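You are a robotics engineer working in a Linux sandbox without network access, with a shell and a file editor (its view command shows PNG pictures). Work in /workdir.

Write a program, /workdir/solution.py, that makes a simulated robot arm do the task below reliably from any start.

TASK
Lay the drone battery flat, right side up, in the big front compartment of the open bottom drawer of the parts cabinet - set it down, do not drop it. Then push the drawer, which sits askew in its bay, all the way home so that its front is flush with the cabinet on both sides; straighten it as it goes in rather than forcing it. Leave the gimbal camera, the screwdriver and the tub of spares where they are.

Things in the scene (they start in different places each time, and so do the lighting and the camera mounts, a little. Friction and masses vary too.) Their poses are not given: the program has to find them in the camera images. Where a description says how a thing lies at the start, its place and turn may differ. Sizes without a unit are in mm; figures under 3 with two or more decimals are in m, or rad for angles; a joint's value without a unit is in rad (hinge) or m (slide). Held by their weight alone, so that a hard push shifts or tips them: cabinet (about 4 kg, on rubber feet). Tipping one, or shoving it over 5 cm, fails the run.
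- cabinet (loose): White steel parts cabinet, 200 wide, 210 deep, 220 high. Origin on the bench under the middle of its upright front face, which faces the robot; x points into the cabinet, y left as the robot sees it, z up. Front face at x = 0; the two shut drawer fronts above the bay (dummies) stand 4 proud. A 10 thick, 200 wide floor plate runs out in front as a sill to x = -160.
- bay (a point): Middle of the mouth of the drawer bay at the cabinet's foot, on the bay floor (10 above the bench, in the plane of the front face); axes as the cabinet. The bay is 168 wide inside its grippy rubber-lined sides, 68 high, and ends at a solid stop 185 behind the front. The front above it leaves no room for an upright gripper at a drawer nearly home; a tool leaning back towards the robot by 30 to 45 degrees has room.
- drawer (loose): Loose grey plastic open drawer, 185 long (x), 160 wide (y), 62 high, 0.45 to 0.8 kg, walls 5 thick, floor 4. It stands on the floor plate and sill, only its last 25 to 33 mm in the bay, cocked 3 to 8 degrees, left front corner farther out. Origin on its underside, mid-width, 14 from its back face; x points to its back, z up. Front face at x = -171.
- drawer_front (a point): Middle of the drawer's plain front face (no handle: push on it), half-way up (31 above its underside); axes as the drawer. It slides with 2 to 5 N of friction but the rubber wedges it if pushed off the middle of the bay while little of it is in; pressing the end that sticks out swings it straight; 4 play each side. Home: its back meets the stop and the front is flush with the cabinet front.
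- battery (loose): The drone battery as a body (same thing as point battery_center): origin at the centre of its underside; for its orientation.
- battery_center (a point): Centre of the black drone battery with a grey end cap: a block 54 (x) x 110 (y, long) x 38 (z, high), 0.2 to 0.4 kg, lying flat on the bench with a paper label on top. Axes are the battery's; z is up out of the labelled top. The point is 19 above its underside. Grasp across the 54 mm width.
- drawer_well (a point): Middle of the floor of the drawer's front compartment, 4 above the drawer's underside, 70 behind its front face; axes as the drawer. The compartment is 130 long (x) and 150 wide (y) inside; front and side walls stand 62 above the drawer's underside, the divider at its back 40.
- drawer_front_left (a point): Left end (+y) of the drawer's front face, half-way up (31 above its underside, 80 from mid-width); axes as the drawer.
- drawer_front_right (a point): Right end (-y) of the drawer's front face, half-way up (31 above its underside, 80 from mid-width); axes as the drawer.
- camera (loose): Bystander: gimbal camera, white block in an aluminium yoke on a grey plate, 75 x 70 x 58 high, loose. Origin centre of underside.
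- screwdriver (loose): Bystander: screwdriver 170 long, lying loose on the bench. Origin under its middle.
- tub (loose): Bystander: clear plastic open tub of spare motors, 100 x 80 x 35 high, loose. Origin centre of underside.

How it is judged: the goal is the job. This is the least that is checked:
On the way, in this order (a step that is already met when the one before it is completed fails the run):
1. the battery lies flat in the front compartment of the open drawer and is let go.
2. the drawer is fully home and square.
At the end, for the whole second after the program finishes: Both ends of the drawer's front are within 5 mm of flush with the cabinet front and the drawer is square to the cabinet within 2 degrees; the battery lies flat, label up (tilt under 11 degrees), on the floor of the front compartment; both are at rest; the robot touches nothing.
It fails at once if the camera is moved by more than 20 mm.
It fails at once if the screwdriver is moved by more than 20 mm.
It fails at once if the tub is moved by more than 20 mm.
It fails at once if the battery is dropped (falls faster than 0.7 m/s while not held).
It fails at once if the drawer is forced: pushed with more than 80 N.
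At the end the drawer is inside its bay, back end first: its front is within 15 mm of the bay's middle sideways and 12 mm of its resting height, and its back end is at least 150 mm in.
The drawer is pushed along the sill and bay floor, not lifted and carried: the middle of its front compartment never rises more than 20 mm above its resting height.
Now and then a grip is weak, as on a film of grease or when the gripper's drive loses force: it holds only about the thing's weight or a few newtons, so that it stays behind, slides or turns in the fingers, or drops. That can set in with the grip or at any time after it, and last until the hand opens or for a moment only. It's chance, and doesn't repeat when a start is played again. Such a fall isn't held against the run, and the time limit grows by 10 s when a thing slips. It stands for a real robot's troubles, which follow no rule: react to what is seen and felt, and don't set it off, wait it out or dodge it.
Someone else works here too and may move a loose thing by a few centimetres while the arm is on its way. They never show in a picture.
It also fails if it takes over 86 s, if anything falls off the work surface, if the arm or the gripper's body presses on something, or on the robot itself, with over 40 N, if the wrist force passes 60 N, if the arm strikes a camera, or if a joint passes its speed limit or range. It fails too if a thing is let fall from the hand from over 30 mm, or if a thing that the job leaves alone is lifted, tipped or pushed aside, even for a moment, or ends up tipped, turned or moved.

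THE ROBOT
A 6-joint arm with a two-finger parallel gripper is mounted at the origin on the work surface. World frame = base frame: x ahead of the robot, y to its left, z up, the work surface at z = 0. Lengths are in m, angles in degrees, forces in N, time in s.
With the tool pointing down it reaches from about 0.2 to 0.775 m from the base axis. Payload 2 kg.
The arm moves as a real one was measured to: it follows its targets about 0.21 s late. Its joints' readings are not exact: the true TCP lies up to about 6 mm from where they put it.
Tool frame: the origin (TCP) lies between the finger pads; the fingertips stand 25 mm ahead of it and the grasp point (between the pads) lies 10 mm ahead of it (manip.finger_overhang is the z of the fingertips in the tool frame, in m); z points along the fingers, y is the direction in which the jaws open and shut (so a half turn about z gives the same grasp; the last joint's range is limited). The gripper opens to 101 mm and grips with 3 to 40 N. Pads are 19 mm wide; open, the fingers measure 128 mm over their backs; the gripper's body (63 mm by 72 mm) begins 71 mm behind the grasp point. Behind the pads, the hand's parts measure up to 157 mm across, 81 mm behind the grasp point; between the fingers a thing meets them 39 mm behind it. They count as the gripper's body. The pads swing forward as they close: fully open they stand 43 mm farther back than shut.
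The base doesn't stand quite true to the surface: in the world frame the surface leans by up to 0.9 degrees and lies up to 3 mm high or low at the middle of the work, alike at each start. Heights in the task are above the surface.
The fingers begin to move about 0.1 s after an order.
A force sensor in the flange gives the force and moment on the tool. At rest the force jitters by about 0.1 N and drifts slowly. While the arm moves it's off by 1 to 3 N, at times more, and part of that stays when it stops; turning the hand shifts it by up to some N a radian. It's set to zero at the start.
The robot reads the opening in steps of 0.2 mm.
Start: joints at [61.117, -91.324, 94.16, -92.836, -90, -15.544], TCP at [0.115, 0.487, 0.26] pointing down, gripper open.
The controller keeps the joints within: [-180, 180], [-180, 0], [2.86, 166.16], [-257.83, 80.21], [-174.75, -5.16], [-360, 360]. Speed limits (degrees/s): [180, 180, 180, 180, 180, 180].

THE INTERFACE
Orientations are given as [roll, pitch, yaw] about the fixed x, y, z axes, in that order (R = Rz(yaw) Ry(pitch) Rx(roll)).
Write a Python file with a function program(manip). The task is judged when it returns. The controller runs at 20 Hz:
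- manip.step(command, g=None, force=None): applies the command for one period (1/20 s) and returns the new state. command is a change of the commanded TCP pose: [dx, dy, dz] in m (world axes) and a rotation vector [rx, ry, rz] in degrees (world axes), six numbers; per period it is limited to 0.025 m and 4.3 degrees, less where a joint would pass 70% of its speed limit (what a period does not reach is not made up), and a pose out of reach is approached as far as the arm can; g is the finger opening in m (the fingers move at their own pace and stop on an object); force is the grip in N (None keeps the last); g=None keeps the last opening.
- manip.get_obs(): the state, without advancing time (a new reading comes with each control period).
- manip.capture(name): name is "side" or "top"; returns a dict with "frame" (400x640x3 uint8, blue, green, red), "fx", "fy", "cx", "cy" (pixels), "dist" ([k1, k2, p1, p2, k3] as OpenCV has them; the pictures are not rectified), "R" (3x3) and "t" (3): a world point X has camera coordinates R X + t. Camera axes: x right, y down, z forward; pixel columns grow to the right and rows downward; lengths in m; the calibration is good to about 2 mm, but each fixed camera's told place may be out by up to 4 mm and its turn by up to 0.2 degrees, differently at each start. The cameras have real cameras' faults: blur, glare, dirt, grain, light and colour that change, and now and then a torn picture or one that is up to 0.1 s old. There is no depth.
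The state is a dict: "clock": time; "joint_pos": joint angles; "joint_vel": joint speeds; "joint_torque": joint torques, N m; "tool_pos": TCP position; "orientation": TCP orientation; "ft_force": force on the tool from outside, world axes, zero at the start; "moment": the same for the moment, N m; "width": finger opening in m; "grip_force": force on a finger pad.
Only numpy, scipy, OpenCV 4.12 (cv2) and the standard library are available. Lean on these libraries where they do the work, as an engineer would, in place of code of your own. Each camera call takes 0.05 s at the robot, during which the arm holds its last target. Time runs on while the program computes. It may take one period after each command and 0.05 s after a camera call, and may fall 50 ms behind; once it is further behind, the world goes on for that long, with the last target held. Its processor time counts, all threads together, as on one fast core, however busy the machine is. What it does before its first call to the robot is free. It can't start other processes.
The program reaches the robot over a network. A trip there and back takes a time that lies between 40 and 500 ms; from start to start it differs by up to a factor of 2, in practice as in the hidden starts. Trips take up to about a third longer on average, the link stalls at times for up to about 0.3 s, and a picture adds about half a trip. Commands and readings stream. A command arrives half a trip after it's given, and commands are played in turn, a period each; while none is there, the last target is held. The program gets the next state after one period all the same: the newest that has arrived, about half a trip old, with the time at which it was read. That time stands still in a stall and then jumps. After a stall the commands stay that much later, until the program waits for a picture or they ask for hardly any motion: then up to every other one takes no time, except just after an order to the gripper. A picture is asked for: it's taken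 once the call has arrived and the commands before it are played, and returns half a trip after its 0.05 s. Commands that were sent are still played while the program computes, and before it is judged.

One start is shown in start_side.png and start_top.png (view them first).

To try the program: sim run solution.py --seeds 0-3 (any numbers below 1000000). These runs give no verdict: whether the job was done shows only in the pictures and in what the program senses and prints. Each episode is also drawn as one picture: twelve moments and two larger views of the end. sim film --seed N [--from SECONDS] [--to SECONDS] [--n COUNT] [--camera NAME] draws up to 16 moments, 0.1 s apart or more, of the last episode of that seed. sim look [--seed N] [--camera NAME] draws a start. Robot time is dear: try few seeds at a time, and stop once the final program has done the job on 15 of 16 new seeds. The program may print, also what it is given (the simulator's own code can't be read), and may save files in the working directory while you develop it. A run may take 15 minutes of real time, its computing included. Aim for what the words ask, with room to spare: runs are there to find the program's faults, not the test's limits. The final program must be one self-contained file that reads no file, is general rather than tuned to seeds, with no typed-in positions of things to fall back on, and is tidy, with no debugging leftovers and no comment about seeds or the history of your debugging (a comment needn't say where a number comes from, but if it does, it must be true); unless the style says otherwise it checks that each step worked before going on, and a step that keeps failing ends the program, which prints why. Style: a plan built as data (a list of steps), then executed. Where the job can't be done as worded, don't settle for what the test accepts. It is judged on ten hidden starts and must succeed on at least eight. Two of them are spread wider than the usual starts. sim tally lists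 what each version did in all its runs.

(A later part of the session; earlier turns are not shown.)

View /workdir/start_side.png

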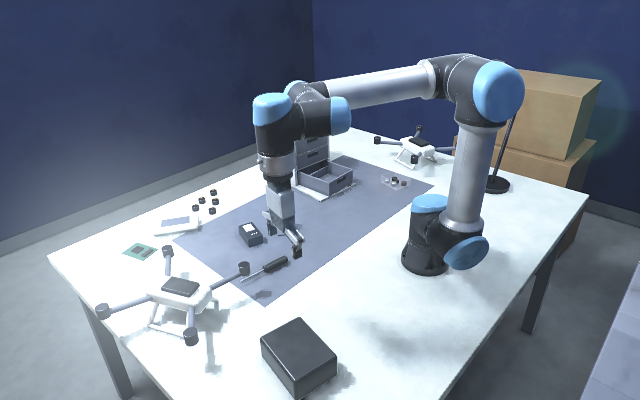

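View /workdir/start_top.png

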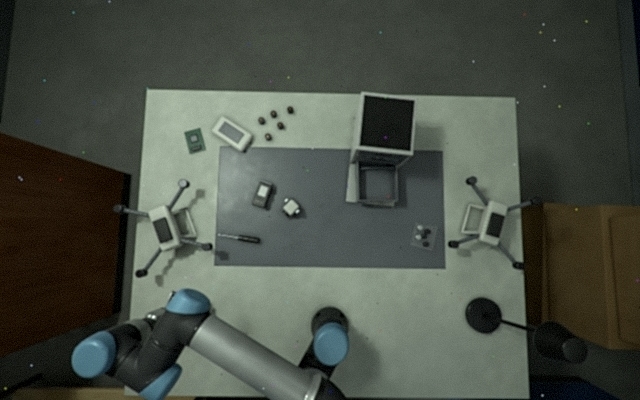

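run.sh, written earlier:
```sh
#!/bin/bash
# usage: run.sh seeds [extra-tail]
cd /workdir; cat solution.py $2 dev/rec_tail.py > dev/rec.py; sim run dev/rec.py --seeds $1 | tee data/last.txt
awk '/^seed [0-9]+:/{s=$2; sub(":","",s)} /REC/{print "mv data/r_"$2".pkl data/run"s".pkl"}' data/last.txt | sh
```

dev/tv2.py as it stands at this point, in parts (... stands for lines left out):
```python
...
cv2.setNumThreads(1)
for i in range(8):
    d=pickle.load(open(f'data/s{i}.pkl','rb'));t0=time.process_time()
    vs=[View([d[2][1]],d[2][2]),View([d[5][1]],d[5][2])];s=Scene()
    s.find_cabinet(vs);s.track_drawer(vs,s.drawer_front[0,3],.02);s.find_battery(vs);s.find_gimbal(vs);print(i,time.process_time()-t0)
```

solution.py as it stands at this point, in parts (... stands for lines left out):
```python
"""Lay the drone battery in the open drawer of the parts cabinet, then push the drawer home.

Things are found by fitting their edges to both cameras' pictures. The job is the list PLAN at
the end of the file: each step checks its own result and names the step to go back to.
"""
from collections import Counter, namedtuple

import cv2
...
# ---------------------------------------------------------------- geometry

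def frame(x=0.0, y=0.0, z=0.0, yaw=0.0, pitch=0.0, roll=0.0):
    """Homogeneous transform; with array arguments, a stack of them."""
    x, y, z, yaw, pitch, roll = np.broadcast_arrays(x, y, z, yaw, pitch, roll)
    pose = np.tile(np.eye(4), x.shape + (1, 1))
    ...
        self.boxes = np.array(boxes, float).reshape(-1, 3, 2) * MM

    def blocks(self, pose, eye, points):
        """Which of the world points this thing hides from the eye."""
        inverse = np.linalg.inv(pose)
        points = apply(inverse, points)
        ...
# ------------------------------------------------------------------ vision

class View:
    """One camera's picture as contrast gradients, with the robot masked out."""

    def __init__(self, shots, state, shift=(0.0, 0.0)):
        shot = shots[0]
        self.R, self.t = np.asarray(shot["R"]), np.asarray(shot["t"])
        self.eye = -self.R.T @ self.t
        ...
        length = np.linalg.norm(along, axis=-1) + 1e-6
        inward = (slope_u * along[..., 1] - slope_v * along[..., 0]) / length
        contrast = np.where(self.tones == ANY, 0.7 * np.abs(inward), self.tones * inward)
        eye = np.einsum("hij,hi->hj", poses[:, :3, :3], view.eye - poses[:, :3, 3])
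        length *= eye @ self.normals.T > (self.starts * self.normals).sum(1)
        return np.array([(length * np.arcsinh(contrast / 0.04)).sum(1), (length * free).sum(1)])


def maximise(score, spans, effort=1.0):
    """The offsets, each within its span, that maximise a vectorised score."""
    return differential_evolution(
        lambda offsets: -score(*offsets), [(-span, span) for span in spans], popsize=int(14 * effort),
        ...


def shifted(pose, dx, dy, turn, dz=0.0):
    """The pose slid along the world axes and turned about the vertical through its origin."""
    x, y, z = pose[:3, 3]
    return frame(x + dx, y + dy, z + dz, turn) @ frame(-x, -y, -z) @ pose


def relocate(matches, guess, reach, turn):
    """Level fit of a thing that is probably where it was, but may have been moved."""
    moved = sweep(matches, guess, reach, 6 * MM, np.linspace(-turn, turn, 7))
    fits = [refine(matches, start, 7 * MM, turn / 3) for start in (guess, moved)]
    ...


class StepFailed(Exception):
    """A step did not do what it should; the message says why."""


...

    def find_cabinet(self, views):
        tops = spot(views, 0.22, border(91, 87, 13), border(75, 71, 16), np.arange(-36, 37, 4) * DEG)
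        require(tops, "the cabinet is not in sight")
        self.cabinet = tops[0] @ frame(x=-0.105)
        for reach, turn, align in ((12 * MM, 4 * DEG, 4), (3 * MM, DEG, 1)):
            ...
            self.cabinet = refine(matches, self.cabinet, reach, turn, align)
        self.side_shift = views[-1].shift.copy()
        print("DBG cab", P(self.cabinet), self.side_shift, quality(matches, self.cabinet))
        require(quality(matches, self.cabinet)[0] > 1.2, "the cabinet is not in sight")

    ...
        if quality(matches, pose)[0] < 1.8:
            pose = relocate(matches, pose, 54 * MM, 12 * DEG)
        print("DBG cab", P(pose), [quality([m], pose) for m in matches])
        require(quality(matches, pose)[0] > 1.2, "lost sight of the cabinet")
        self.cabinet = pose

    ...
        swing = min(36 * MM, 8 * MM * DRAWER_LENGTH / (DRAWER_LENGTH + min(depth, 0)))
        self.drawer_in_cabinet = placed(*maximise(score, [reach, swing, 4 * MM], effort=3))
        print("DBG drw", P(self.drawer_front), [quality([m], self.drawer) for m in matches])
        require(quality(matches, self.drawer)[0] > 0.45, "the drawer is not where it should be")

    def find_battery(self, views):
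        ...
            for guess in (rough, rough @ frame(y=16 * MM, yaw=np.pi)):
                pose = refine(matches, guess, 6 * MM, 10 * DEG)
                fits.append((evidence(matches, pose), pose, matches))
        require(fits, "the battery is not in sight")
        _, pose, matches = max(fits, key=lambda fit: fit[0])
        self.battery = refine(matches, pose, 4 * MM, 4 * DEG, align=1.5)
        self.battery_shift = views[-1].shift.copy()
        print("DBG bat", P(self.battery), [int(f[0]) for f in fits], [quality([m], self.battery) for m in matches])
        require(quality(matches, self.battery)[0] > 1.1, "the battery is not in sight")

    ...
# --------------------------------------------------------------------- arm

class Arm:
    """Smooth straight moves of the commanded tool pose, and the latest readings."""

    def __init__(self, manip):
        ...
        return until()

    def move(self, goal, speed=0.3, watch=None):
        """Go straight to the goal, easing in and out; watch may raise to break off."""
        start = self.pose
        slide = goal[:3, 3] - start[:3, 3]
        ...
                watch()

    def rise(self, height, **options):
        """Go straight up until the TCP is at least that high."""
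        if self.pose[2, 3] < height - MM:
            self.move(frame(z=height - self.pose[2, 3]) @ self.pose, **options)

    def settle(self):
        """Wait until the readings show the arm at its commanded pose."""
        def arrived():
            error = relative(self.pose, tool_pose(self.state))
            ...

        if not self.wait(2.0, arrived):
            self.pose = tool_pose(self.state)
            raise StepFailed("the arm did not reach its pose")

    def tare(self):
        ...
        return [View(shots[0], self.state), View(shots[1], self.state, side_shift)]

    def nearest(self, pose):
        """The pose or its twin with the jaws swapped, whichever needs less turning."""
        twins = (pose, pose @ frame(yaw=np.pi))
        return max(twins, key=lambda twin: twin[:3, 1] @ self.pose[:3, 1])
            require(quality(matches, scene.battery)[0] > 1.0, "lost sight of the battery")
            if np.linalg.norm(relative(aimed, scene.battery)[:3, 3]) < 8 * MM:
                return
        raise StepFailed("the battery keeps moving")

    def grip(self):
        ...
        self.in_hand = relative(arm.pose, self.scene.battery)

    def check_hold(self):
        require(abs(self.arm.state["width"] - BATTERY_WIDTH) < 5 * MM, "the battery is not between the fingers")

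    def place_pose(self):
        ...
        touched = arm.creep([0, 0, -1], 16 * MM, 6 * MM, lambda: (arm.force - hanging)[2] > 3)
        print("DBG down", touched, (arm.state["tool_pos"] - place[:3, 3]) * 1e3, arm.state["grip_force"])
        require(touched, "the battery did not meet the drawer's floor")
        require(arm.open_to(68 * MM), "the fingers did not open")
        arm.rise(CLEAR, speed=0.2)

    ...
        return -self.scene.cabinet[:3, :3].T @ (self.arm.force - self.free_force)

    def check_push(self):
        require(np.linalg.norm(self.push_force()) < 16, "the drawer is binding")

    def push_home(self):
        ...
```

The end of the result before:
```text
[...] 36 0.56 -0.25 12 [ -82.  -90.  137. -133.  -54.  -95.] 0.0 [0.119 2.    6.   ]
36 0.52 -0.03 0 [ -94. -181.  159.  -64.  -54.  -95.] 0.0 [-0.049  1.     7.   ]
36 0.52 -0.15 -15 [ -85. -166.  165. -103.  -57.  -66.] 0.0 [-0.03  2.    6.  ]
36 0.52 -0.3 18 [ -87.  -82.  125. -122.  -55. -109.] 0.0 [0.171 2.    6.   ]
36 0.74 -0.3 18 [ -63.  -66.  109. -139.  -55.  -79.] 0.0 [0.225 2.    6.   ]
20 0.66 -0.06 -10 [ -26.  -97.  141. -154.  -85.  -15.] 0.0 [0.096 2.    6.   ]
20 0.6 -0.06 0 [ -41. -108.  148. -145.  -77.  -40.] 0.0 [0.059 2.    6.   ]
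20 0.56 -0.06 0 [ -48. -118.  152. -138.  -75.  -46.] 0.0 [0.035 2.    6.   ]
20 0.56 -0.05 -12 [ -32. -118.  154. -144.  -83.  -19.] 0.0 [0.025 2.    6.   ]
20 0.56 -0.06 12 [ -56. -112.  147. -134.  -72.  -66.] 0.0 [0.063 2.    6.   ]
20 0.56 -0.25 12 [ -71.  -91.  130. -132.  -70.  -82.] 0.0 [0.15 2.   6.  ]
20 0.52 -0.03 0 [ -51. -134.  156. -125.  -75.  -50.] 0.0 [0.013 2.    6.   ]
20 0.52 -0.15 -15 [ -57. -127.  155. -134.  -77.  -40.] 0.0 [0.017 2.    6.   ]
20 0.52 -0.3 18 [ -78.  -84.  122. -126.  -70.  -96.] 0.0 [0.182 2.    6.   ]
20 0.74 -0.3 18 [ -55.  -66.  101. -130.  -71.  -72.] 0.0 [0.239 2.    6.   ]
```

```bash
cd /workdir; cat > solution.py <<'E'
"""Lay the drone battery in the open drawer of the parts cabinet, then push the drawer home.

Things are found by fitting their edges to the pictures of both cameras. The job is the list
PLAN at the end of the file: each step checks its own result, and says how to back out and
where to resume if it fails. Lengths are in m and angles in rad unless marked otherwise.
"""
from collections import Counter, namedtuple

import cv2
import numpy as np
from scipy.optimize import differential_evolution
from scipy.spatial.transform import Rotation

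MM = 1e-3
DEG = np.pi / 180
PERIOD = 0.05

# The things.
SILL = 10 * MM
DRAWER_LENGTH = 185 * MM
DRAWER_FRONT = -171 * MM            # x in the drawer's frame
DRAWER_FLOOR = 4 * MM
WELL_CENTRE = -101 * MM             # x in the drawer's frame
WELL_HALF = np.array([65, 75]) * MM
BATTERY_HALF = np.array([27, 55, 19]) * MM
BATTERY_WIDTH = 2 * BATTERY_HALF[0]
LABEL_OFFSET = 8 * MM               # from the battery's centre towards its cap

# The hand.
FINGERTIP = 25 * MM                 # ahead of the TCP when shut
FINGER_HALF_THICKNESS = 9.5 * MM
OPENINGS = np.array([101, 88, 76, 68]) * MM
FIRM_GRIP = 30
LIGHT_GRIP = 6                      # carries the battery, but slips before it presses hard
TURN_RATE = 70 * DEG

# Heights of the TCP, and the push.
HOVER = 0.095
CARRY = 0.135
PUSH_HEIGHT = 47 * MM
PUSH_WIDTH = 70 * MM                # two fingertips this far apart keep the drawer square
BIND_FORCE = 20


class StepFailed(Exception):
    """A step did not do what it should; the message says why."""


def require(condition, reason):
    if not condition:
        raise StepFailed(reason)


# ---------------------------------------------------------------- geometry

def frame(x=0.0, y=0.0, z=0.0, yaw=0.0, pitch=0.0, roll=0.0):
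    """Homogeneous transform; with array arguments, a stack of them."""
    x, y, z, yaw, pitch, roll = np.broadcast_arrays(x, y, z, yaw, pitch, roll)
    pose = np.tile(np.eye(4), x.shape + (1, 1))
    pose[..., :3, :3] = Rotation.from_euler("xyz", np.stack([roll, pitch, yaw], -1)).as_matrix()
    pose[..., :3, 3] = np.stack([x, y, z], -1)
    return pose


def apply(pose, points):
    """Points carried by a pose, or by each pose of a stack."""
    return points @ np.swapaxes(pose[..., :3, :3], -1, -2) + pose[..., None, :3, 3]


def relative(base, pose):
    return np.linalg.inv(base) @ pose


def shifted(pose, dx, dy, turn):
    """The pose slid along the world axes and turned about the vertical through its origin."""
    x, y, _ = pose[:3, 3]
    return frame(x + dx, y + dy, 0.0, turn) @ frame(-x, -y) @ pose


def at_height(pose, height):
    return frame(z=height - pose[2, 3]) @ pose


def yaw_of(pose):
    return np.arctan2(pose[1, 0], pose[0, 0])


def tilt_of(pose):
    return np.arccos(np.clip(pose[2, 2], -1, 1))


def tool_pose(state):
    roll, pitch, yaw = np.radians(state["orientation"])
    return frame(*state["tool_pos"], yaw, pitch, roll)


def fingertip(width):
    """How far the swinging fingertips stand ahead of the TCP at this opening."""
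    link, shut = 55 * MM, 3.4 * DEG
    swing = np.arcsin(np.sin(shut) + width / 2 / link)
    return FINGERTIP - link * (np.cos(shut) - np.cos(swing))


def hand_spheres(tool, width):
    """The fingers and the gripper's body as rows of (x, y, z, radius)."""
    half, tip = width / 2 / MM, fingertip(width) / MM
    rows = [np.linspace((0, 0, -90, 38), (0, 0, -210, 42), 8)]
    for side in (-1, 1):
        joints = [(0, side * (half + 5), tip - 8, 10), (0, side * (half + 6), tip - 38, 11),
                  (0, side * (half + 16), tip - 54, 12), (0, side * 15, -78, 15)]
        rows += [np.linspace(a, b, 6) for a, b in zip(joints, joints[1:])]
    spheres = np.vstack(rows) * MM
    spheres[:, :3] = apply(tool, spheres[:, :3])
    return spheres


def arm_spheres(joints):
    """The arm's links (UR5e proportions) as rows of (x, y, z, radius)."""
    links = [(0.1625, 0, 90), (0, -0.425, 0), (0, -0.3922, 0), (0.1333, 0, 90), (0.0997, 0, -90)]
    chain = [frame(yaw=np.pi)]
    for angle, (offset, length, twist) in zip(joints, links):
        chain.append(chain[-1] @ frame(z=offset, yaw=angle * DEG) @ frame(x=length, roll=twist * DEG))
    base, shoulder, elbow, wrist1, wrist2, wrist3 = (pose[:3, 3] for pose in chain)
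    axis2, axis5, axis6 = (chain[i][:3, 2] for i in (1, 4, 5))
    tubes = [(base, shoulder, 0.075), (shoulder, shoulder + 0.15 * axis2, 0.068),
             (shoulder + 0.138 * axis2, elbow + 0.138 * axis2, 0.06),
             (elbow + 0.15 * axis2, elbow, 0.068), (elbow, wrist1, 0.05),
             (wrist1 - 0.02 * axis2, wrist2, 0.05), (wrist2 - 0.03 * axis5, wrist3, 0.05),
             (wrist3 - 0.03 * axis6, wrist3 + 0.11 * axis6, 0.048)]
    return np.vstack([np.linspace((*a, radius), (*b, radius), 14) for a, b, radius in tubes])


# From here the arm hides none of the things from either camera.
LOOKOUT = frame(0.26, -0.05, 0.31, 30 * DEG, roll=np.pi)
# The tool in the battery's frame: jaws across its width, fingertips at half its height.
GRASP = frame(z=fingertip(BATTERY_WIDTH), yaw=np.pi / 2, roll=np.pi)


# ------------------------------------------------------------- edge models

DARK, ANY, BRIGHT = -1, 0, 1


class Shape:
    """A thing as the borders of its flat patches and as solid boxes, given in mm.

    A patch is (facing, x, y, z, tone): one of x, y, z is a number and the others are ranges.
    It faces along that axis with the given sign, and is darker or brighter than what lies
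    around it. An optional last item lists the borders to use, such as "x- z+".
    """

    def __init__(self, patches, boxes, piece=30):
        starts, ends, normals, tones = [], [], [], []
        for facing, x, y, z, tone, *only in patches:
            extent = [x, y, z]
            n = next(i for i in range(3) if np.isscalar(extent[i]))
            u, v = ((n + 1) % 3, (n + 2) % 3)[::facing]
            corners = np.full((5, 3), float(extent[n]))
            corners[:, u] = np.take(extent[u], [0, 1, 1, 0, 0])
            corners[:, v] = np.take(extent[v], [0, 0, 1, 1, 0])
            names = ["xyz"[v] + "-", "xyz"[u] + "+", "xyz"[v] + "+", "xyz"[u] + "-"]
            for name, a, b in zip(names, corners, corners[1:]):
                if only and name not in only[0]:
                    continue
                count = int(np.ceil(np.linalg.norm(b - a) / piece))
                cuts = np.linspace(a, b, count + 1)
                starts += list(cuts[:-1])
                ends += list(cuts[1:])
                normals += [facing * np.eye(3)[n]] * count
                tones += [tone] * count
        self.starts, self.ends = np.array(starts) * MM, np.array(ends) * MM
        self.normals, self.tones = np.array(normals), np.array(tones)
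        self.boxes = np.array(boxes) * MM

    def hides(self, pose, eye, points):
        """Which of the world points this thing hides from the eye."""
        inverse = np.linalg.inv(pose)
        points = apply(inverse, points)
        rays = apply(inverse, eye[None]) - points + 1e-9
        walls = self.boxes + [0.3 * MM, -0.3 * MM]
        hits = (walls[:, None] - points[..., None]) / rays[..., None]
        enter, leave = hits.min(-1).max(-1), hits.max(-1).min(-1)
        return ((enter < leave) & (leave > 0)).any(0)

    def gap(self, pose, spheres):
        """The least distance between this thing and the spheres."""
        centres = apply(np.linalg.inv(pose), spheres[:, :3])
        nearest = np.clip(centres, self.boxes[:, None, :, 0], self.boxes[:, None, :, 1])
        return (np.linalg.norm(centres - nearest, axis=-1) - spheres[:, 3]).min()


CABINET = Shape(
    [(1, (12, 198), (-89, 89), 221, DARK),                   # mat on top
     (1, (0, 210), (-100, 100), 220, BRIGHT, "x+ y-"),
     (1, (0, 210), 100, (0, 220), BRIGHT, "x+"),
     (-1, -4, (-88, 88), (150, 211), DARK, "y+ y- z+"),      # dummy fronts and their slots
     (-1, -4, (-88, 88), (84, 144), DARK, "y+ y-"),
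     (-1, -4, (-30, 30), (184, 199), DARK),
     (-1, -4, (-30, 30), (117, 132), DARK),
     (-1, 0, (-84, 84), (10, 78), DARK, "y+"),               # bay
     (1, (-160, 0), 100, (0, 10), BRIGHT, "z-"),             # sill
     (-1, -160, (-100, 100), (0, 10), BRIGHT, "z-"),
     (1, (-160, 0), (-100, 100), 10, BRIGHT, "y+")],
    boxes=[((0, 210), (-100, 100), (78, 220)),
           ((0, 210), (84, 100), (0, 78)), ((0, 210), (-100, -84), (0, 78))],
    piece=45)

DRAWER = Shape(
    [(1, (-171, 14), (75, 80), 62, BRIGHT, "y- y+"),         # rims of the walls and the divider
     (1, (-171, 14), (-80, -75), 62, BRIGHT, "y- y+"),
     (1, (-171, -166), (-80, 80), 62, BRIGHT, "x- x+"),
     (1, (-36, -31), (-75, 75), 40, BRIGHT, "x- x+"),
     (1, (-171, 14), 80, (0, 62), DARK, "z-"),               # left wall against the sill
     (-1, -171, (-80, 80), (0, 62), ANY, "z- y- y+"),        # front and its slot
     (-1, -171, (-30, 30), (37, 52), DARK)],
    boxes=[((-171, 14), (75, 80), (0, 62)), ((-171, 14), (-80, -75), (0, 62)),
           ((-171, -166), (-80, 80), (0, 62)), ((-36, -31), (-75, 75), (0, 40))])

# Origin at its centre. The grey cap (y > 39) hardly shows against the bench and is left out.
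BATTERY = Shape(
    [(1, (-27, 27), (-55, 39), 19, DARK), (-1, (-27, 27), (-55, 39), -19, DARK),
     (1, 27, (-55, 39), (-19, 19), DARK), (-1, -27, (-55, 39), (-19, 19), DARK),
     (-1, (-27, 27), -55, (-19, 19), DARK),
     (1, (-16, 16), (-41, -34), 19, BRIGHT, "y- y+"),        # row of lamps
     *2 * [(1, (-17, 17), (-13, 29), 19, BRIGHT)]],          # label, counted double
    boxes=[((-27, 27), (-55, 55), (-19, 19))])

GIMBAL = Shape([(1, (-21, 21), (-21, 21), 56, BRIGHT)], boxes=[((-38, 38), (-38, 38), (0, 58))])


# ------------------------------------------------------------------ vision

class View:
    """One camera's picture as contrast gradients, with the robot masked out.

    shift is the offset in pixels that makes this camera agree with the other one.
    """

    def __init__(self, shot, state, shift=(0.0, 0.0)):
        self.R, self.t = np.asarray(shot["R"]), np.asarray(shot["t"])
        self.eye = -self.R.T @ self.t
        self.focal = np.array([shot["fx"], shot["fy"]])
        self.centre = np.array([shot["cx"], shot["cy"]])
        self.shift = np.array(shift, float)
        grey = shot["frame"].mean(2, dtype=np.float32)
        if np.any(shot["dist"]):
            matrix = np.vstack([np.c_[np.diag(self.focal), self.centre], [0, 0, 1]])
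            grey = cv2.undistort(grey, matrix, np.asarray(shot["dist"]))
        self.grey = cv2.GaussianBlur(grey, (0, 0), 0.6)

        robot = np.vstack([arm_spheres(state["joint_pos"]),
                           hand_spheres(tool_pose(state), state["width"])])
        pixels = np.rint(self.project(robot[:, :3]) + self.shift).astype(int)
        radii = robot[:, 3] * self.focal[0] / (robot[:, :3] @ self.R[2] + self.t[2])
        self.free = np.ones_like(grey)
        for pixel, radius in zip(pixels, radii):
            cv2.circle(self.free, tuple(pixel), round(1.1 * radius), 0, -1)

        level = cv2.GaussianBlur(grey, (0, 0), 5) + 8
        slopes = [cv2.Sobel(self.grey, -1, *order) / 8 / level * self.free
                  for order in ((1, 0), (0, 1))]
        self.field = cv2.merge(slopes + [self.free])
        self.soft_field = cv2.GaussianBlur(self.field, (0, 0), 1.3)

    def project(self, points):
        local = points @ self.R.T + self.t
        return local[..., :2] / local[..., 2:] * self.focal + self.centre

    def sample(self, image, points):
        pixels = (self.project(points) + self.shift).astype(np.float32)
        return cv2.remap(image, pixels, None, cv2.INTER_LINEAR)


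class Match:
    """How well the borders of a shape lie on the edges in one view."""

    SAMPLES = np.linspace(0.1, 0.9, 5, dtype=np.float32).reshape(-1, 1, 1, 1)

    def __init__(self, shape, view, guess, blockers):
        keep = np.ones(len(shape.tones), bool)
        for blocker, pose in blockers:
            for share in (0.2, 0.8):
                points = apply(guess, shape.starts + share * (shape.ends - shape.starts))
                keep &= ~blocker.hides(pose, view.eye, points)
        self.view = view
        self.starts, self.ends = shape.starts[keep], shape.ends[keep]
        self.normals, self.tones = shape.normals[keep], shape.tones[keep]

    def __call__(self, poses, shift=0.0, soft=False):
        """Edge evidence and visible length of border (pixels) for each pose of a stack."""
        view = self.view
        if not len(self.tones):
            return np.zeros((2, len(poses)))
        starts = view.project(apply(poses, self.starts))
        along = (view.project(apply(poses, self.ends)) - starts).astype(np.float32)
        pixels = (starts + view.shift + shift).astype(np.float32) + self.SAMPLES * along
        field = cv2.remap(view.soft_field if soft else view.field,
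                          pixels.reshape(-1, len(self.tones), 2), None, cv2.INTER_LINEAR)
        slope_u, slope_v, free = np.moveaxis(field.reshape(*pixels.shape[:3], 3).mean(0), -1, 0)
        length = np.linalg.norm(along, axis=-1) + 1e-6
        inward = (slope_u * along[..., 1] - slope_v * along[..., 0]) / length
        contrast = np.where(self.tones == ANY, 0.7 * np.abs(inward), self.tones * inward)
        eye = np.einsum("hij,hi->hj", poses[:, :3, :3], view.eye - poses[:, :3, 3])
        length *= eye @ self.normals.T > (self.starts * self.normals).sum(1)
        return np.array([(length * np.arcsinh(contrast / 0.04)).sum(1), (length * free).sum(1)])


def evidence(matches, poses, **options):
    """Edge evidence from all views for a pose, or for each pose of a stack."""
    stack = poses.reshape(-1, 4, 4)
    return sum(match(stack, **options)[0] for match in matches).reshape(poses.shape[:-2])


def quality(matches, pose):
    """Edge evidence per visible pixel of border; a mere glimpse counts for less."""
    total, length = sum(match(pose[None])[:, 0] for match in matches)
    return total / max(length, 80)


def maximise(score, spans, effort=1):
    """The offsets, each within its span, that maximise a vectorised score."""
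    return differential_evolution(
        lambda offsets: -score(*offsets), [(-span, span) for span in spans],
        x0=np.zeros(len(spans)), popsize=14 * effort, maxiter=30, tol=0.002, mutation=(0.4, 0.9),
        recombination=0.9, vectorized=True, updating="deferred", polish=False, rng=0).x


def sweep(matches, guess, reach, step, turns, offset=np.eye(4)):
    """The best pose on a level grid about the guess; the thing lies at offset from the pivot."""
    slide = np.arange(-reach, reach + step / 2, step)
    poses = shifted(guess, *(axis.ravel() for axis in np.meshgrid(slide, slide, turns))) @ offset
    return poses[evidence(matches, poses, soft=True).argmax()]


def refine(matches, guess, reach, turn, align=0.0):
    """Level fit about the guess. The last view may shift by align pixels, and keeps that shift."""
    def score(dx, dy, dyaw, du=0.0, dv=0.0):
        poses = shifted(guess, dx, dy, dyaw)
        shift = np.stack([du, dv], -1).reshape(-1, 1, 2)
        return sum(match(poses)[0] for match in matches[:-1]) + matches[-1](poses, shift)[0]

    best = maximise(score, [reach, reach, turn] + ([align, align] if align else []))
    if align:
        matches[-1].view.shift += best[3:]
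    return shifted(guess, *best[:3])


def relocate(matches, guess, reach, turn):
    """Level fit of a thing that is probably where it was, but may have been moved."""
    moved = sweep(matches, guess, reach, 6 * MM, np.linspace(-turn, turn, 7))
    fits = [refine(matches, start, 7 * MM, turn / 3) for start in (guess, moved)]
    return max(fits, key=lambda pose: evidence(matches, pose))


def spot(views, height, bright, dark, yaws, count, allowed):
    """Rough poses (at z = 0) of a level pattern at a given height, best first.

    bright and dark mark the parts of the pattern, given arrays of x and y in mm;
    allowed marks the places to consider, given an array of world points.
    """
    cell = 4
    axes = np.arange(200, 1000, cell), np.arange(-640, 640, cell), [height / MM]
    points = np.stack(np.meshgrid(*axes, indexing="ij"), -1)[:, :, 0] * MM
    plan = sum(view.sample(np.log(view.grey + 8), points) for view in views)
    x, y = np.mgrid[-36:37, -36:37] * cell
    responses = []
    for yaw in yaws:
        u, v = x * np.cos(yaw) + y * np.sin(yaw), y * np.cos(yaw) - x * np.sin(yaw)
        light = bright(u, v)
        shade = dark(u, v) & ~light
        responses.append(cv2.filter2D(plan, -1, light / light.sum() - shade / shade.sum()))
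    best, turn = np.max(responses, 0), yaws[np.argmax(responses, 0)]
    peaks = (best == cv2.dilate(best, np.ones((13, 13)))) & allowed(points)
    peaks &= views[0].sample(views[0].free, points) > 0.5
    order = np.argsort(-best[peaks])[:count]
    return [frame(x, y, 0, yaw) for (x, y, _), yaw in zip(points[peaks][order], turn[peaks][order])]


def rectangle(half_x, half_y, centre_y=0):
    return lambda x, y: (abs(x) <= half_x) & (abs(y - centre_y) <= half_y)


def border(half_x, half_y, width):
    outer, inner = rectangle(half_x + width, half_y + width), rectangle(half_x, half_y)
    return lambda x, y: outer(x, y) & ~inner(x, y)


class Scene:
    """What is known of the things on the bench, kept up to date from (top, side) views."""

    def __init__(self):
        self.cabinet = self.battery = self.gimbal = None
        # Middle of the lower edge of the drawer's front, in the cabinet's frame.
        self.front = frame(29 * MM - DRAWER_LENGTH, -15 * MM, SILL, 5 * DEG)
        # The side view's shift near the cabinet and near the battery.
        self.cabinet_shift = self.battery_shift = np.zeros(2)

    @property
    def drawer(self):
        return self.cabinet @ self.front @ frame(x=-DRAWER_FRONT)

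    @property
    def well(self):
        """Pose of a battery lying in the middle of the front compartment."""
        return self.drawer @ frame(x=WELL_CENTRE, z=DRAWER_FLOOR + BATTERY_HALF[2])

    @property
    def fixtures(self):
        return [(CABINET, self.cabinet), (DRAWER, self.drawer)]

    def matches(self, shape, views, guess):
        return [Match(shape, view, guess, self.fixtures) for view in views]

    def find_cabinet(self, views):
        tops = spot(views, 0.22, border(91, 87, 13), border(75, 71, 16),
                    np.arange(-36, 37, 4) * DEG, 1, lambda points: points[..., 0] > 0.4)
        require(tops, "the cabinet is not in sight")
        self.cabinet = tops[0] @ frame(x=-0.105)
        for reach, turn, align in ((12 * MM, 4 * DEG, 4), (3 * MM, DEG, 1)):
            matches = self.matches(CABINET, views, self.cabinet)
            self.cabinet = refine(matches, self.cabinet, reach, turn, align)
        DBG("cab", self.cabinet, matches, views[-1].shift)
        require(min(quality([match], self.cabinet) for match in matches) > 1.2,
                "the cabinet is not in sight")
        self.cabinet_shift = views[-1].shift.copy()

    def track_cabinet(self, views):
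        matches = self.matches(CABINET, views, self.cabinet)
        pose = refine(matches, self.cabinet, 4 * MM, 1.5 * DEG)
        if quality(matches, pose) < 1.9:
            pose = relocate(matches, pose, 54 * MM, 12 * DEG)
        DBG("cab", pose, matches)
        require(quality(matches, pose) > 1.2, "lost sight of the cabinet")
        self.cabinet = pose

    def track_drawer(self, views, expected=None):
        """Fit the drawer, its back in the bay and its front near x = expected in the cabinet."""
        def front(dx, front_y, back_y):
            yaw = np.arcsin((back_y - front_y) / DRAWER_LENGTH)
            return frame(expected + dx, front_y, SILL, yaw)

        def score(dx, front_y, back_y):
            poses = self.cabinet @ front(dx, front_y, back_y) @ frame(x=-DRAWER_FRONT)
            return evidence(matches, poses) - 2 * (back_y / MM) ** 2

        expected = self.front[0, 3] if expected is None else expected
        self.front = front(0, self.front[1, 3], 0)
        matches = self.matches(DRAWER, views, self.drawer)
        inside = max(DRAWER_LENGTH + expected, 30 * MM)
        swing = min(8 * MM * DRAWER_LENGTH / inside, 36 * MM)
        fits = []
        for reach, effort in ((14 * MM, 3), (50 * MM, 6)):
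            fits.append(maximise(score, [reach, swing, 4 * MM], effort))
            self.front = front(*max(fits, key=lambda fit: score(*fit)))
            if quality(matches, self.drawer) > 0.7:
                break
        DBG("drw", self.drawer, matches, P(self.front), len(fits))
        require(quality(matches, self.drawer) > 0.5, "the drawer is not where it should be")

    def find_battery(self, views):
        """Look for it, label up, on the bench and in the drawer."""
        def in_drawer(points):
            local = apply(np.linalg.inv(self.well), points)
            return (abs(local[..., :2]) < WELL_HALF).all(-1)

        def on_bench(points):
            x, y, _ = np.moveaxis(apply(np.linalg.inv(self.cabinet), points), -1, 0)
            return (np.linalg.norm(points, axis=-1) < 0.82) & ((x < -0.17) | (abs(y) > 0.11))

        fits = []
        for floor, allowed, count in ((0, on_bench, 4), (SILL + DRAWER_FLOOR, in_drawer, 1)):
            for label in spot(views, floor + 2 * BATTERY_HALF[2], rectangle(15, 19),
                              rectangle(27, 47, -16), np.arange(0, 360, 30) * DEG, count, allowed):
                label = at_height(label, floor + BATTERY_HALF[2])
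                matches = self.matches(BATTERY, views, label)
                rough = sweep(matches, label, 8 * MM, 4 * MM, np.arange(0, 360, 10) * DEG,
                              frame(y=-LABEL_OFFSET))
                for guess in (rough, rough @ frame(y=2 * LABEL_OFFSET, yaw=np.pi)):
                    fits.append((matches, refine(matches, guess, 6 * MM, 10 * DEG)))
        require(fits, "the battery is not in sight")
        matches, pose = max(fits, key=lambda fit: evidence(*fit))
        pose = refine(matches, pose, 4 * MM, 4 * DEG, align=1.5)
        DBG("bat", pose, matches, [int(evidence(*f)) for f in fits])
        require(quality(matches, pose) > 1.1, "the battery is not in sight with its label up")
        self.battery, self.battery_shift = pose, views[-1].shift.copy()

    def track_battery(self, views, guess, reach):
        matches = self.matches(BATTERY, views, guess)
        pose = relocate(matches, guess, reach, 30 * DEG)
        DBG("bat", pose, matches)
        require(quality(matches, pose) > 1.0 and quality(matches[-1:], pose) > 0.7,
                "the battery is not lying where it should")
        self.battery = pose

    def find_gimbal(self, views):
        """Look for the gimbal camera where it could be in the way of the fingers."""
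        def nearby(points):
            distance = np.linalg.norm((points - self.battery[:3, 3])[..., :2], axis=-1)
            return (distance > 0.055) & (distance < 0.2)

        matches = [Match(GIMBAL, view, None, []) for view in views]
        fits = [refine(matches, rough, 8 * MM, 20 * DEG)
                for rough in spot(views, 56 * MM, rectangle(18, 18), border(24, 24, 12),
                                  np.arange(0, 90, 15) * DEG, 4, nearby)]
        self.gimbal = max((pose for pose in fits if quality(matches, pose) > 1.45),
                          key=lambda pose: evidence(matches, pose), default=None)

    def room_for(self, spheres):
        things = self.fixtures + ([] if self.gimbal is None else [(GIMBAL, self.gimbal)])
        return min(shape.gap(pose, spheres) for shape, pose in things)

    def battery_stowed(self):
        """Whether the battery was last seen flat on the floor of the front compartment."""
        local = relative(self.well, self.battery)
        extent = abs(local[:2, 3]) + abs(local[:2, :3]) @ BATTERY_HALF
        return (abs(local[2, 3]) < 5 * MM and tilt_of(local) < 5 * DEG
                and (extent < WELL_HALF + 6 * MM).all())


# --------------------------------------------------------------------- arm

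class Arm:
    """Smooth straight moves of the commanded tool pose, and the latest readings."""

    def __init__(self, manip):
        self.manip = manip
        self.state = manip.get_obs()
        self.pose = tool_pose(self.state)

    @property
    def force(self):
        return np.asarray(self.state["ft_force"])

    def step(self, pose, width=None, grip=None):
        turn = Rotation.from_matrix(pose[:3, :3] @ self.pose[:3, :3].T).as_rotvec(degrees=True)
        self.state = self.manip.step(np.r_[pose[:3, 3] - self.pose[:3, 3], turn], width, grip)
        self.pose = pose

    def fingers(self, width, grip):
        self.step(self.pose, width, grip)

    def wait(self, seconds, until=lambda: False):
        for _ in range(round(seconds / PERIOD)):
            if until():
                return True
            self.step(self.pose)
        return until()

    def move(self, goal, speed=0.3, watch=lambda: None):
        """Go straight to the goal, easing in and out; watch may raise to break off."""
        start = self.pose
        slide = goal[:3, 3] - start[:3, 3]
        turn = Rotation.from_matrix(goal[:3, :3] @ start[:3, :3].T).as_rotvec()
        cruise = max(np.linalg.norm(slide) / speed, np.linalg.norm(turn) / TURN_RATE)
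        ramp = np.hanning(10 if speed > 0.05 else 4)[1:-1]
        pace = np.convolve(np.ones(int(cruise / PERIOD) + 1), ramp)
        for share in np.cumsum(pace) / pace.sum():
            pose = start.copy()
            pose[:3, :3] = Rotation.from_rotvec(share * turn).as_matrix() @ start[:3, :3]
            pose[:3, 3] += share * slide
            self.step(pose)
            watch()

    def rise(self, height, **options):
        """Go straight up until the TCP is at least that high."""
        if self.pose[2, 3] < height - MM:
            self.move(at_height(self.pose, height), **options)

    def creep(self, direction, distance, speed, touched):
        """Advance slowly until touched() or the distance is used up; says whether it touched."""
        stride = frame(*(np.asarray(direction) * speed * PERIOD))
        for _ in range(round(distance / speed / PERIOD)):
            if touched():
                return True
            self.step(stride @ self.pose)
        return self.wait(0.7, touched)

    def settle(self):
        """Wait until the readings show the arm at its commanded pose."""
        def arrived():
            error = relative(self.pose, tool_pose(self.state))
            return (np.linalg.norm(error[:3, 3]) < MM
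                    and Rotation.from_matrix(error[:3, :3]).magnitude() < 0.5 * DEG)

        if not self.wait(2.0, arrived):
            self.pose = tool_pose(self.state)
            raise StepFailed("the arm did not reach its pose")

    def tare(self):
        """The force reading with the arm at rest."""
        self.settle()
        readings = []
        for _ in range(4):
            self.step(self.pose)
            readings.append(self.force)
        return np.mean(readings, 0)

    def look(self, side_shift):
        self.wait(0.15)
        top, side = self.manip.capture("top"), self.manip.capture("side")
        self.state = self.manip.get_obs()
        return [View(top, self.state), View(side, self.state, side_shift)]

    def nearest(self, pose):
        """The pose or its twin with the jaws swapped, whichever needs less turning."""
        return max(pose, pose @ frame(yaw=np.pi), key=lambda twin: twin[:3, 1] @ self.pose[:3, 1])


# ------------------------------------------------------------------- steps

class Job:
    """The steps of the plan, and the ways to back out of them."""

    def __init__(self, manip):
        self.arm = Arm(manip)
        self.scene = Scene()
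        self.opening = OPENINGS[0]
        self.picked_at = None       # tool pose of the last grasp
        self.in_hand = None         # battery in the tool's frame
        self.free_force = None      # force reading before the fingertips meet the drawer
        self.tip_error = np.zeros(2)    # drawer front as seen, less fingertips as commanded

    def stowed(self):
        return self.scene.battery_stowed()

    def travel(self, goal, **options):
        """Move, passing in front of the cabinet if either end of the way is beside it."""
        if self.scene.cabinet is not None:
            for end in (self.arm.pose, goal):
                x, y, _ = relative(self.scene.cabinet, end)[:3, 3]
                if x > -0.1 and 0.1 < abs(y):
                    corner = end.copy()
                    corner[:3, 3] = apply(self.scene.cabinet, np.array(
                        [[-0.12, np.clip(y, -0.26, 0.26), end[2, 3]]]))[0]
                    self.arm.move(corner, **options)
        self.arm.move(goal, **options)

    def look_at_drawer(self, expected=None):
        views = self.arm.look(self.scene.cabinet_shift)
        self.scene.track_cabinet(views)
        self.scene.track_drawer(views, expected)
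        return views

    # Fetching the battery.

    def survey(self):
        arm, scene = self.arm, self.scene
        self.travel(arm.nearest(LOOKOUT), speed=0.38)
        views = arm.look(scene.cabinet_shift)
        arm.settle()
        scene.find_cabinet(views)
        scene.track_drawer(views)
        scene.find_battery(views)
        scene.find_gimbal(views)

    def plan_grasp(self):
        """The grasp pose; sets the widest opening that leaves room round the hand."""
        grasp = self.arm.nearest(self.scene.battery @ GRASP)
        rooms = [self.scene.room_for(hand_spheres(grasp, width)) for width in OPENINGS]
        DBG("rooms", None, None, np.round(np.array(rooms) * 1e3))
        require(max(rooms) > 0, "no room for the fingers round the battery")
        self.opening = OPENINGS[np.argmax(np.minimum(rooms, 12 * MM))]
        return grasp

    def reach(self):
        """Hover over the battery and look again, following it if it has been moved."""
        arm, scene = self.arm, self.scene
        for go in (self.travel, arm.move, arm.move):
            aimed = scene.battery
            hover = at_height(self.plan_grasp(), HOVER + max(fingertip(self.opening), 0)
                              + aimed[2, 3] - BATTERY_HALF[2])
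            arm.fingers(self.opening, FIRM_GRIP)
            go(hover, speed=0.35)
            scene.track_battery(arm.look(scene.battery_shift), aimed, 66 * MM)
            if np.linalg.norm(relative(aimed, scene.battery)[:3, 3]) < 8 * MM:
                return
        raise StepFailed("the battery keeps moving")

    def grip(self):
        arm = self.arm
        self.picked_at = arm.nearest(self.scene.battery @ GRASP)
        self.in_hand = relative(self.picked_at, self.scene.battery)
        arm.move(self.picked_at, speed=0.12)
        arm.settle()
        arm.fingers(0.0, FIRM_GRIP)
        firm = arm.wait(2.0, lambda: arm.state["grip_force"] > 0.7 * FIRM_GRIP
                        and arm.state["width"] < BATTERY_WIDTH + 3 * MM)
        arm.wait(0.15)
        DBG("grip", None, None, arm.state["width"], arm.state["grip_force"])
        self.check_hold()
        require(firm, "the grip is weak")

    def check_hold(self):
        require(abs(self.arm.state["width"] - BATTERY_WIDTH) < 5 * MM,
                "the battery is not between the fingers")

    def slip(self, views):
        """How the battery has slid and turned between the pads, as seen in the views."""
        def score(y, z, roll, x):
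            return evidence(matches, held @ frame(x, y, z, roll=roll))

        held = self.arm.pose @ self.in_hand
        matches = self.scene.matches(BATTERY, views, held)
        near = maximise(score, [5 * MM, 4 * MM, 5 * DEG, 4 * MM])
        far = maximise(score, [25 * MM, 25 * MM, 70 * DEG, 4 * MM], effort=5)
        DBG("slip", held @ frame(near[3], *near[:2], roll=near[2]), matches, np.round(near * [1e3, 1e3, 1 / DEG, 1e3], 1), int(score(*near)), np.round(far * [1e3, 1e3, 1 / DEG, 1e3], 1), int(score(*far)))
        if score(*far) < 1.3 * score(*near) + 10:
            return None
        return frame(0, *far[:2], roll=far[2])

    def lift(self):
        arm = self.arm
        arm.rise(CARRY, speed=0.13, watch=self.check_hold)
        views = arm.look(self.scene.battery_shift)
        self.check_hold()
        slip = self.slip(views)
        if slip is not None:
            self.in_hand = self.in_hand @ slip
            raise StepFailed("the battery has slipped between the pads")

    def place_pose(self):
        """Tool pose, pointing down, that has the held battery in the front compartment."""
        upright = self.arm.nearest(self.scene.well @ frame(x=3 * MM) @ GRASP)
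        return upright @ frame(x=-self.in_hand[0, 3])

    def carry(self):
        """Bring the battery over the drawer, short of the cabinet, and look at both."""
        staging = at_height(self.place_pose(), CARRY)
        staging[:3, 3] -= 22 * MM * self.scene.cabinet[:3, 0]
        self.travel(staging, speed=0.22, watch=self.check_hold)
        views = self.look_at_drawer()
        self.check_hold()
        slip = self.slip(views)
        if slip is not None:
            self.in_hand = self.in_hand @ slip
        require(tilt_of(self.arm.pose @ self.in_hand) < 35 * DEG,
                "the battery has turned between the pads")

    def lower(self, rest):
        """Lower the battery until it is felt to stand; rest is the tool pose expected then.

        The grip is light, so that a battery that hangs askew or lands early yields in it.
        """
        def check_way():
            self.check_hold()
            require(load() < 8 or arm.state["tool_pos"][2] < rest[2, 3] + 35 * MM,
                    "the battery caught on something on the way down")

        def load():
            return arm.force[2] - hanging

        arm = self.arm
        arm.move(at_height(rest, arm.pose[2, 3]), speed=0.1, watch=self.check_hold)
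        hanging = arm.force[2]
        arm.fingers(0.0, LIGHT_GRIP)
        arm.move(frame(z=7 * MM) @ rest, speed=0.06, watch=check_way)
        touch = min(arm.tare()[2] - hanging + 2.5, 8)
        felt = arm.creep([0, 0, -1], 17 * MM, 4 * MM, lambda: load() > touch)
        DBG("down", None, None, felt, touch, (arm.state["tool_pos"] - rest[:3, 3])[2] * 1e3, arm.state["grip_force"])
        require(felt, "the battery did not come to stand")

    def release(self):
        arm = self.arm
        arm.fingers(OPENINGS[-1], LIGHT_GRIP)
        require(arm.wait(2.0, lambda: arm.state["width"] > OPENINGS[-1] - 3 * MM),
                "the fingers did not open")
        arm.rise(CARRY, speed=0.18)

    def set_down(self):
        self.lower(self.place_pose())
        self.scene.battery = self.scene.well @ frame(
            yaw=yaw_of(relative(self.scene.well, self.arm.pose @ self.in_hand)))
        self.release()

    def let_go(self):
        """Back out of a grasp that has not left the bench."""
        self.arm.fingers(self.opening, FIRM_GRIP)
        self.arm.wait(2.0, lambda: self.arm.state["width"] > self.opening - 3 * MM)
        self.arm.rise(CARRY)

    def put_back(self):
        """Back out of a carry: return the battery to where it lay, if it is still in the hand."""
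        arm = self.arm
        arm.wait(0.3)
        holding = abs(arm.state["width"] - BATTERY_WIDTH) < 5 * MM
        arm.rise(CARRY, speed=0.13)
        if holding:
            above = at_height(self.picked_at, arm.pose[2, 3])
            if not np.allclose(above, arm.pose, atol=MM):
                arm.fingers(0.0, FIRM_GRIP)
                self.travel(above, speed=0.22, watch=self.check_hold)
            self.lower(self.picked_at)
            self.release()

    # Shutting the drawer.

    def pusher(self, x, y, z=PUSH_HEIGHT):
        """Tool pose with the leading edge of the fingertips at a place in the cabinet's frame.

        The tool leans back to clear the cabinet as it nears it; farther out it stands more
        upright, which keeps the wrist away from the robot's shoulder.
        """
        lean = np.interp(x, [-0.12, -0.02], [16 * DEG, 35 * DEG])
        edge = frame(x, y, z, pitch=-lean, roll=np.pi)
        tool = edge @ frame(x=-FINGER_HALF_THICKNESS, z=-fingertip(PUSH_WIDTH))
        return self.arm.nearest(self.scene.cabinet @ tool)

    def stand_by(self):
        """Bring the fingertips down in front of the drawer."""
        arm = self.arm
        x, y = self.scene.front[:2, 3]
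        arm.fingers(PUSH_WIDTH, FIRM_GRIP)
        if arm.pose[2, 3] > 2 * PUSH_HEIGHT:
            arm.move(self.pusher(x - 45 * MM, y, CARRY - 15 * MM))
        arm.move(self.pusher(x - 35 * MM, y), speed=0.15)

    def check_stowed(self):
        self.stand_by()
        self.scene.track_battery(self.look_at_drawer(), self.scene.battery, 24 * MM)
        DBG("stowed", None, None, P(relative(self.scene.well, self.scene.battery)))
        require(self.stowed(), "the battery does not lie flat in the front compartment")

    def face_drawer(self):
        """Look afresh at a drawer that has been pushed."""
        self.stand_by()
        self.look_at_drawer()

    def resistance(self):
        return self.scene.cabinet[:3, :3].T @ (self.free_force - self.arm.force)

    def push_to(self, x, y, speed):
        def check():
            require(np.linalg.norm(self.resistance()[:2]) < BIND_FORCE, "the drawer is binding")

        self.arm.move(self.pusher(x, y), speed, check)

    def straighten(self):
        """Press on the end that sticks out, steering the front to the middle of the bay."""
        arm, scene = self.arm, self.scene
        x, y = scene.front[:2, 3]
        yaw = yaw_of(scene.front)
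        aside = np.clip(yaw / (3 * DEG), -1, 1) * 10 * MM
        touch = x - 58 * MM * abs(np.sin(yaw))
        goal = min(touch + 15 * MM + 1.2 * abs(y), -8 * MM)
        arm.move(self.pusher(touch - 10 * MM, y + aside), speed=0.06)
        self.free_force = arm.tare()
        self.push_to(min(touch, goal), y + aside, 0.02)
        self.push_to(goal, aside, 0.018)
        self.look_at_drawer(max(goal, x))
        self.tip_error = scene.front[:2, 3] - (goal, aside)
        if x > goal:
            self.tip_error[0] = 0.0
        DBG("tip", None, None, self.tip_error * 1e3)
        require(abs(yaw_of(scene.front)) < 2.2 * DEG, "the drawer is still askew")

    def push_home(self):
        """Push along the bay, ever more slowly, until the stop is felt."""
        arm, scene = self.arm, self.scene
        home, middle = -self.tip_error
        for short, speed in ((70 * MM, 0.03), (14 * MM, 0.03), (5 * MM, 0.006)):
            if scene.front[0, 3] < -short:
                self.push_to(home - short, middle, speed)
        sliding = self.resistance()[0]
        stopped = arm.creep(scene.cabinet[:3, 0], 16 * MM, 1.5 * MM,
                            lambda: self.resistance()[0] > sliding + 5)
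        DBG("home", None, None, stopped, self.resistance(), sliding, P(relative(self.pusher(home, middle), tool_pose(arm.state))))
        self.back_off()
        require(stopped, "the drawer did not meet its stop")

    def back_off(self):
        """Take the fingertips off the drawer, and reckon it to be where they left it."""
        arm, scene = self.arm, self.scene
        arm.move(frame(*(-30 * MM * scene.cabinet[:3, 0])) @ arm.pose, speed=0.05)
        reached = relative(scene.cabinet, arm.pose)[0, 3] + 42 * MM
        scene.front[0, 3] = min(max(scene.front[0, 3], reached), 0.0)

    def check_shut(self):
        arm = self.arm
        arm.move(self.pusher(-0.12, 0, CARRY))
        arm.move(arm.nearest(LOOKOUT))
        self.look_at_drawer()
        ends = apply(self.scene.front, np.array([[0, 0.08, 0], [0, -0.08, 0]]))[:, 0]
        DBG("ends", None, None, ends * 1e3)
        require(ends.min() > -4 * MM, "the drawer's front is not flush")

    def stay(self):
        self.arm.wait(0.2)

    def go_up(self):
        self.arm.rise(CARRY)


# -------------------------------------------------------------------- plan

Step = namedtuple("Step", "name action back_out resume_at skip_if", defaults=[lambda job: False])

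PLAN = [
    Step("survey", Job.survey, Job.stay, "survey"),
    Step("reach over the battery", Job.reach, Job.go_up, "survey", Job.stowed),
    Step("grip it", Job.grip, Job.let_go, "survey", Job.stowed),
    Step("lift it", Job.lift, Job.put_back, "survey", Job.stowed),
    Step("carry it to the drawer", Job.carry, Job.put_back, "survey", Job.stowed),
    Step("set it down", Job.set_down, Job.put_back, "survey", Job.stowed),
    Step("check how it lies", Job.check_stowed, Job.go_up, "survey"),
    Step("face the drawer", Job.face_drawer, Job.stay, "face the drawer",
         lambda job: job.free_force is None),
    Step("straighten the drawer", Job.straighten, Job.back_off, "face the drawer"),
    Step("push it home", Job.push_home, Job.back_off, "face the drawer"),
    Step("check that it is flush", Job.check_shut, Job.stay, "face the drawer"),
]
TRIES = 3


def program(manip):
    job = Job(manip)
    names = [step.name for step in PLAN]
    failures = Counter()
    index = 0
    while index < len(PLAN):
        step = PLAN[index]
        index += 1
        if step.skip_if(job):
            continue
        print(f"{job.arm.state['clock']:5.1f} s: {step.name}")
        try:
            step.action(job)
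        except StepFailed as failure:
            print(f"         failed: {failure}")
            failures[step.name] += 1
            try:
                step.back_out(job)
            except StepFailed as trouble:
                print(f"         while backing out: {trouble}")
                job.go_up()
            if failures[step.name] == TRIES:
                print(f"Giving up: '{step.name}' failed {TRIES} times, last because {failure}.")
                return
            index = names.index(step.resume_at)
    print("Done: the battery lies in the drawer and the drawer is home.")


def P(p):  # DBG
    return np.round([*p[:3, 3] * 1e3, yaw_of(p) / DEG], 1).tolist()  # DBG
def DBG(name, pose, matches, *more):
    print("           ", name, *([] if pose is None else [P(pose), [(round(float(quality([m], pose)), 2), int(m(pose[None])[1, 0])) for m in matches]]), *[np.round(m, 3) if isinstance(m, (float, np.ndarray)) else m for m in more])  # DBG
E
sed -i 's/View(\[d\[2\]\[1\]\]/View(d[2][1]/; s/View(\[d\[5\]\[1\]\]/View(d[5][1]/; s/s.track_drawer(vs,s.drawer_front\[0,3\],.02)/s.track_drawer(vs)/' dev/tv2.py; OMP_NUM_THREADS=1 python3 dev/tv2.py | grep -v cab; dev/run.sh 1-4
```

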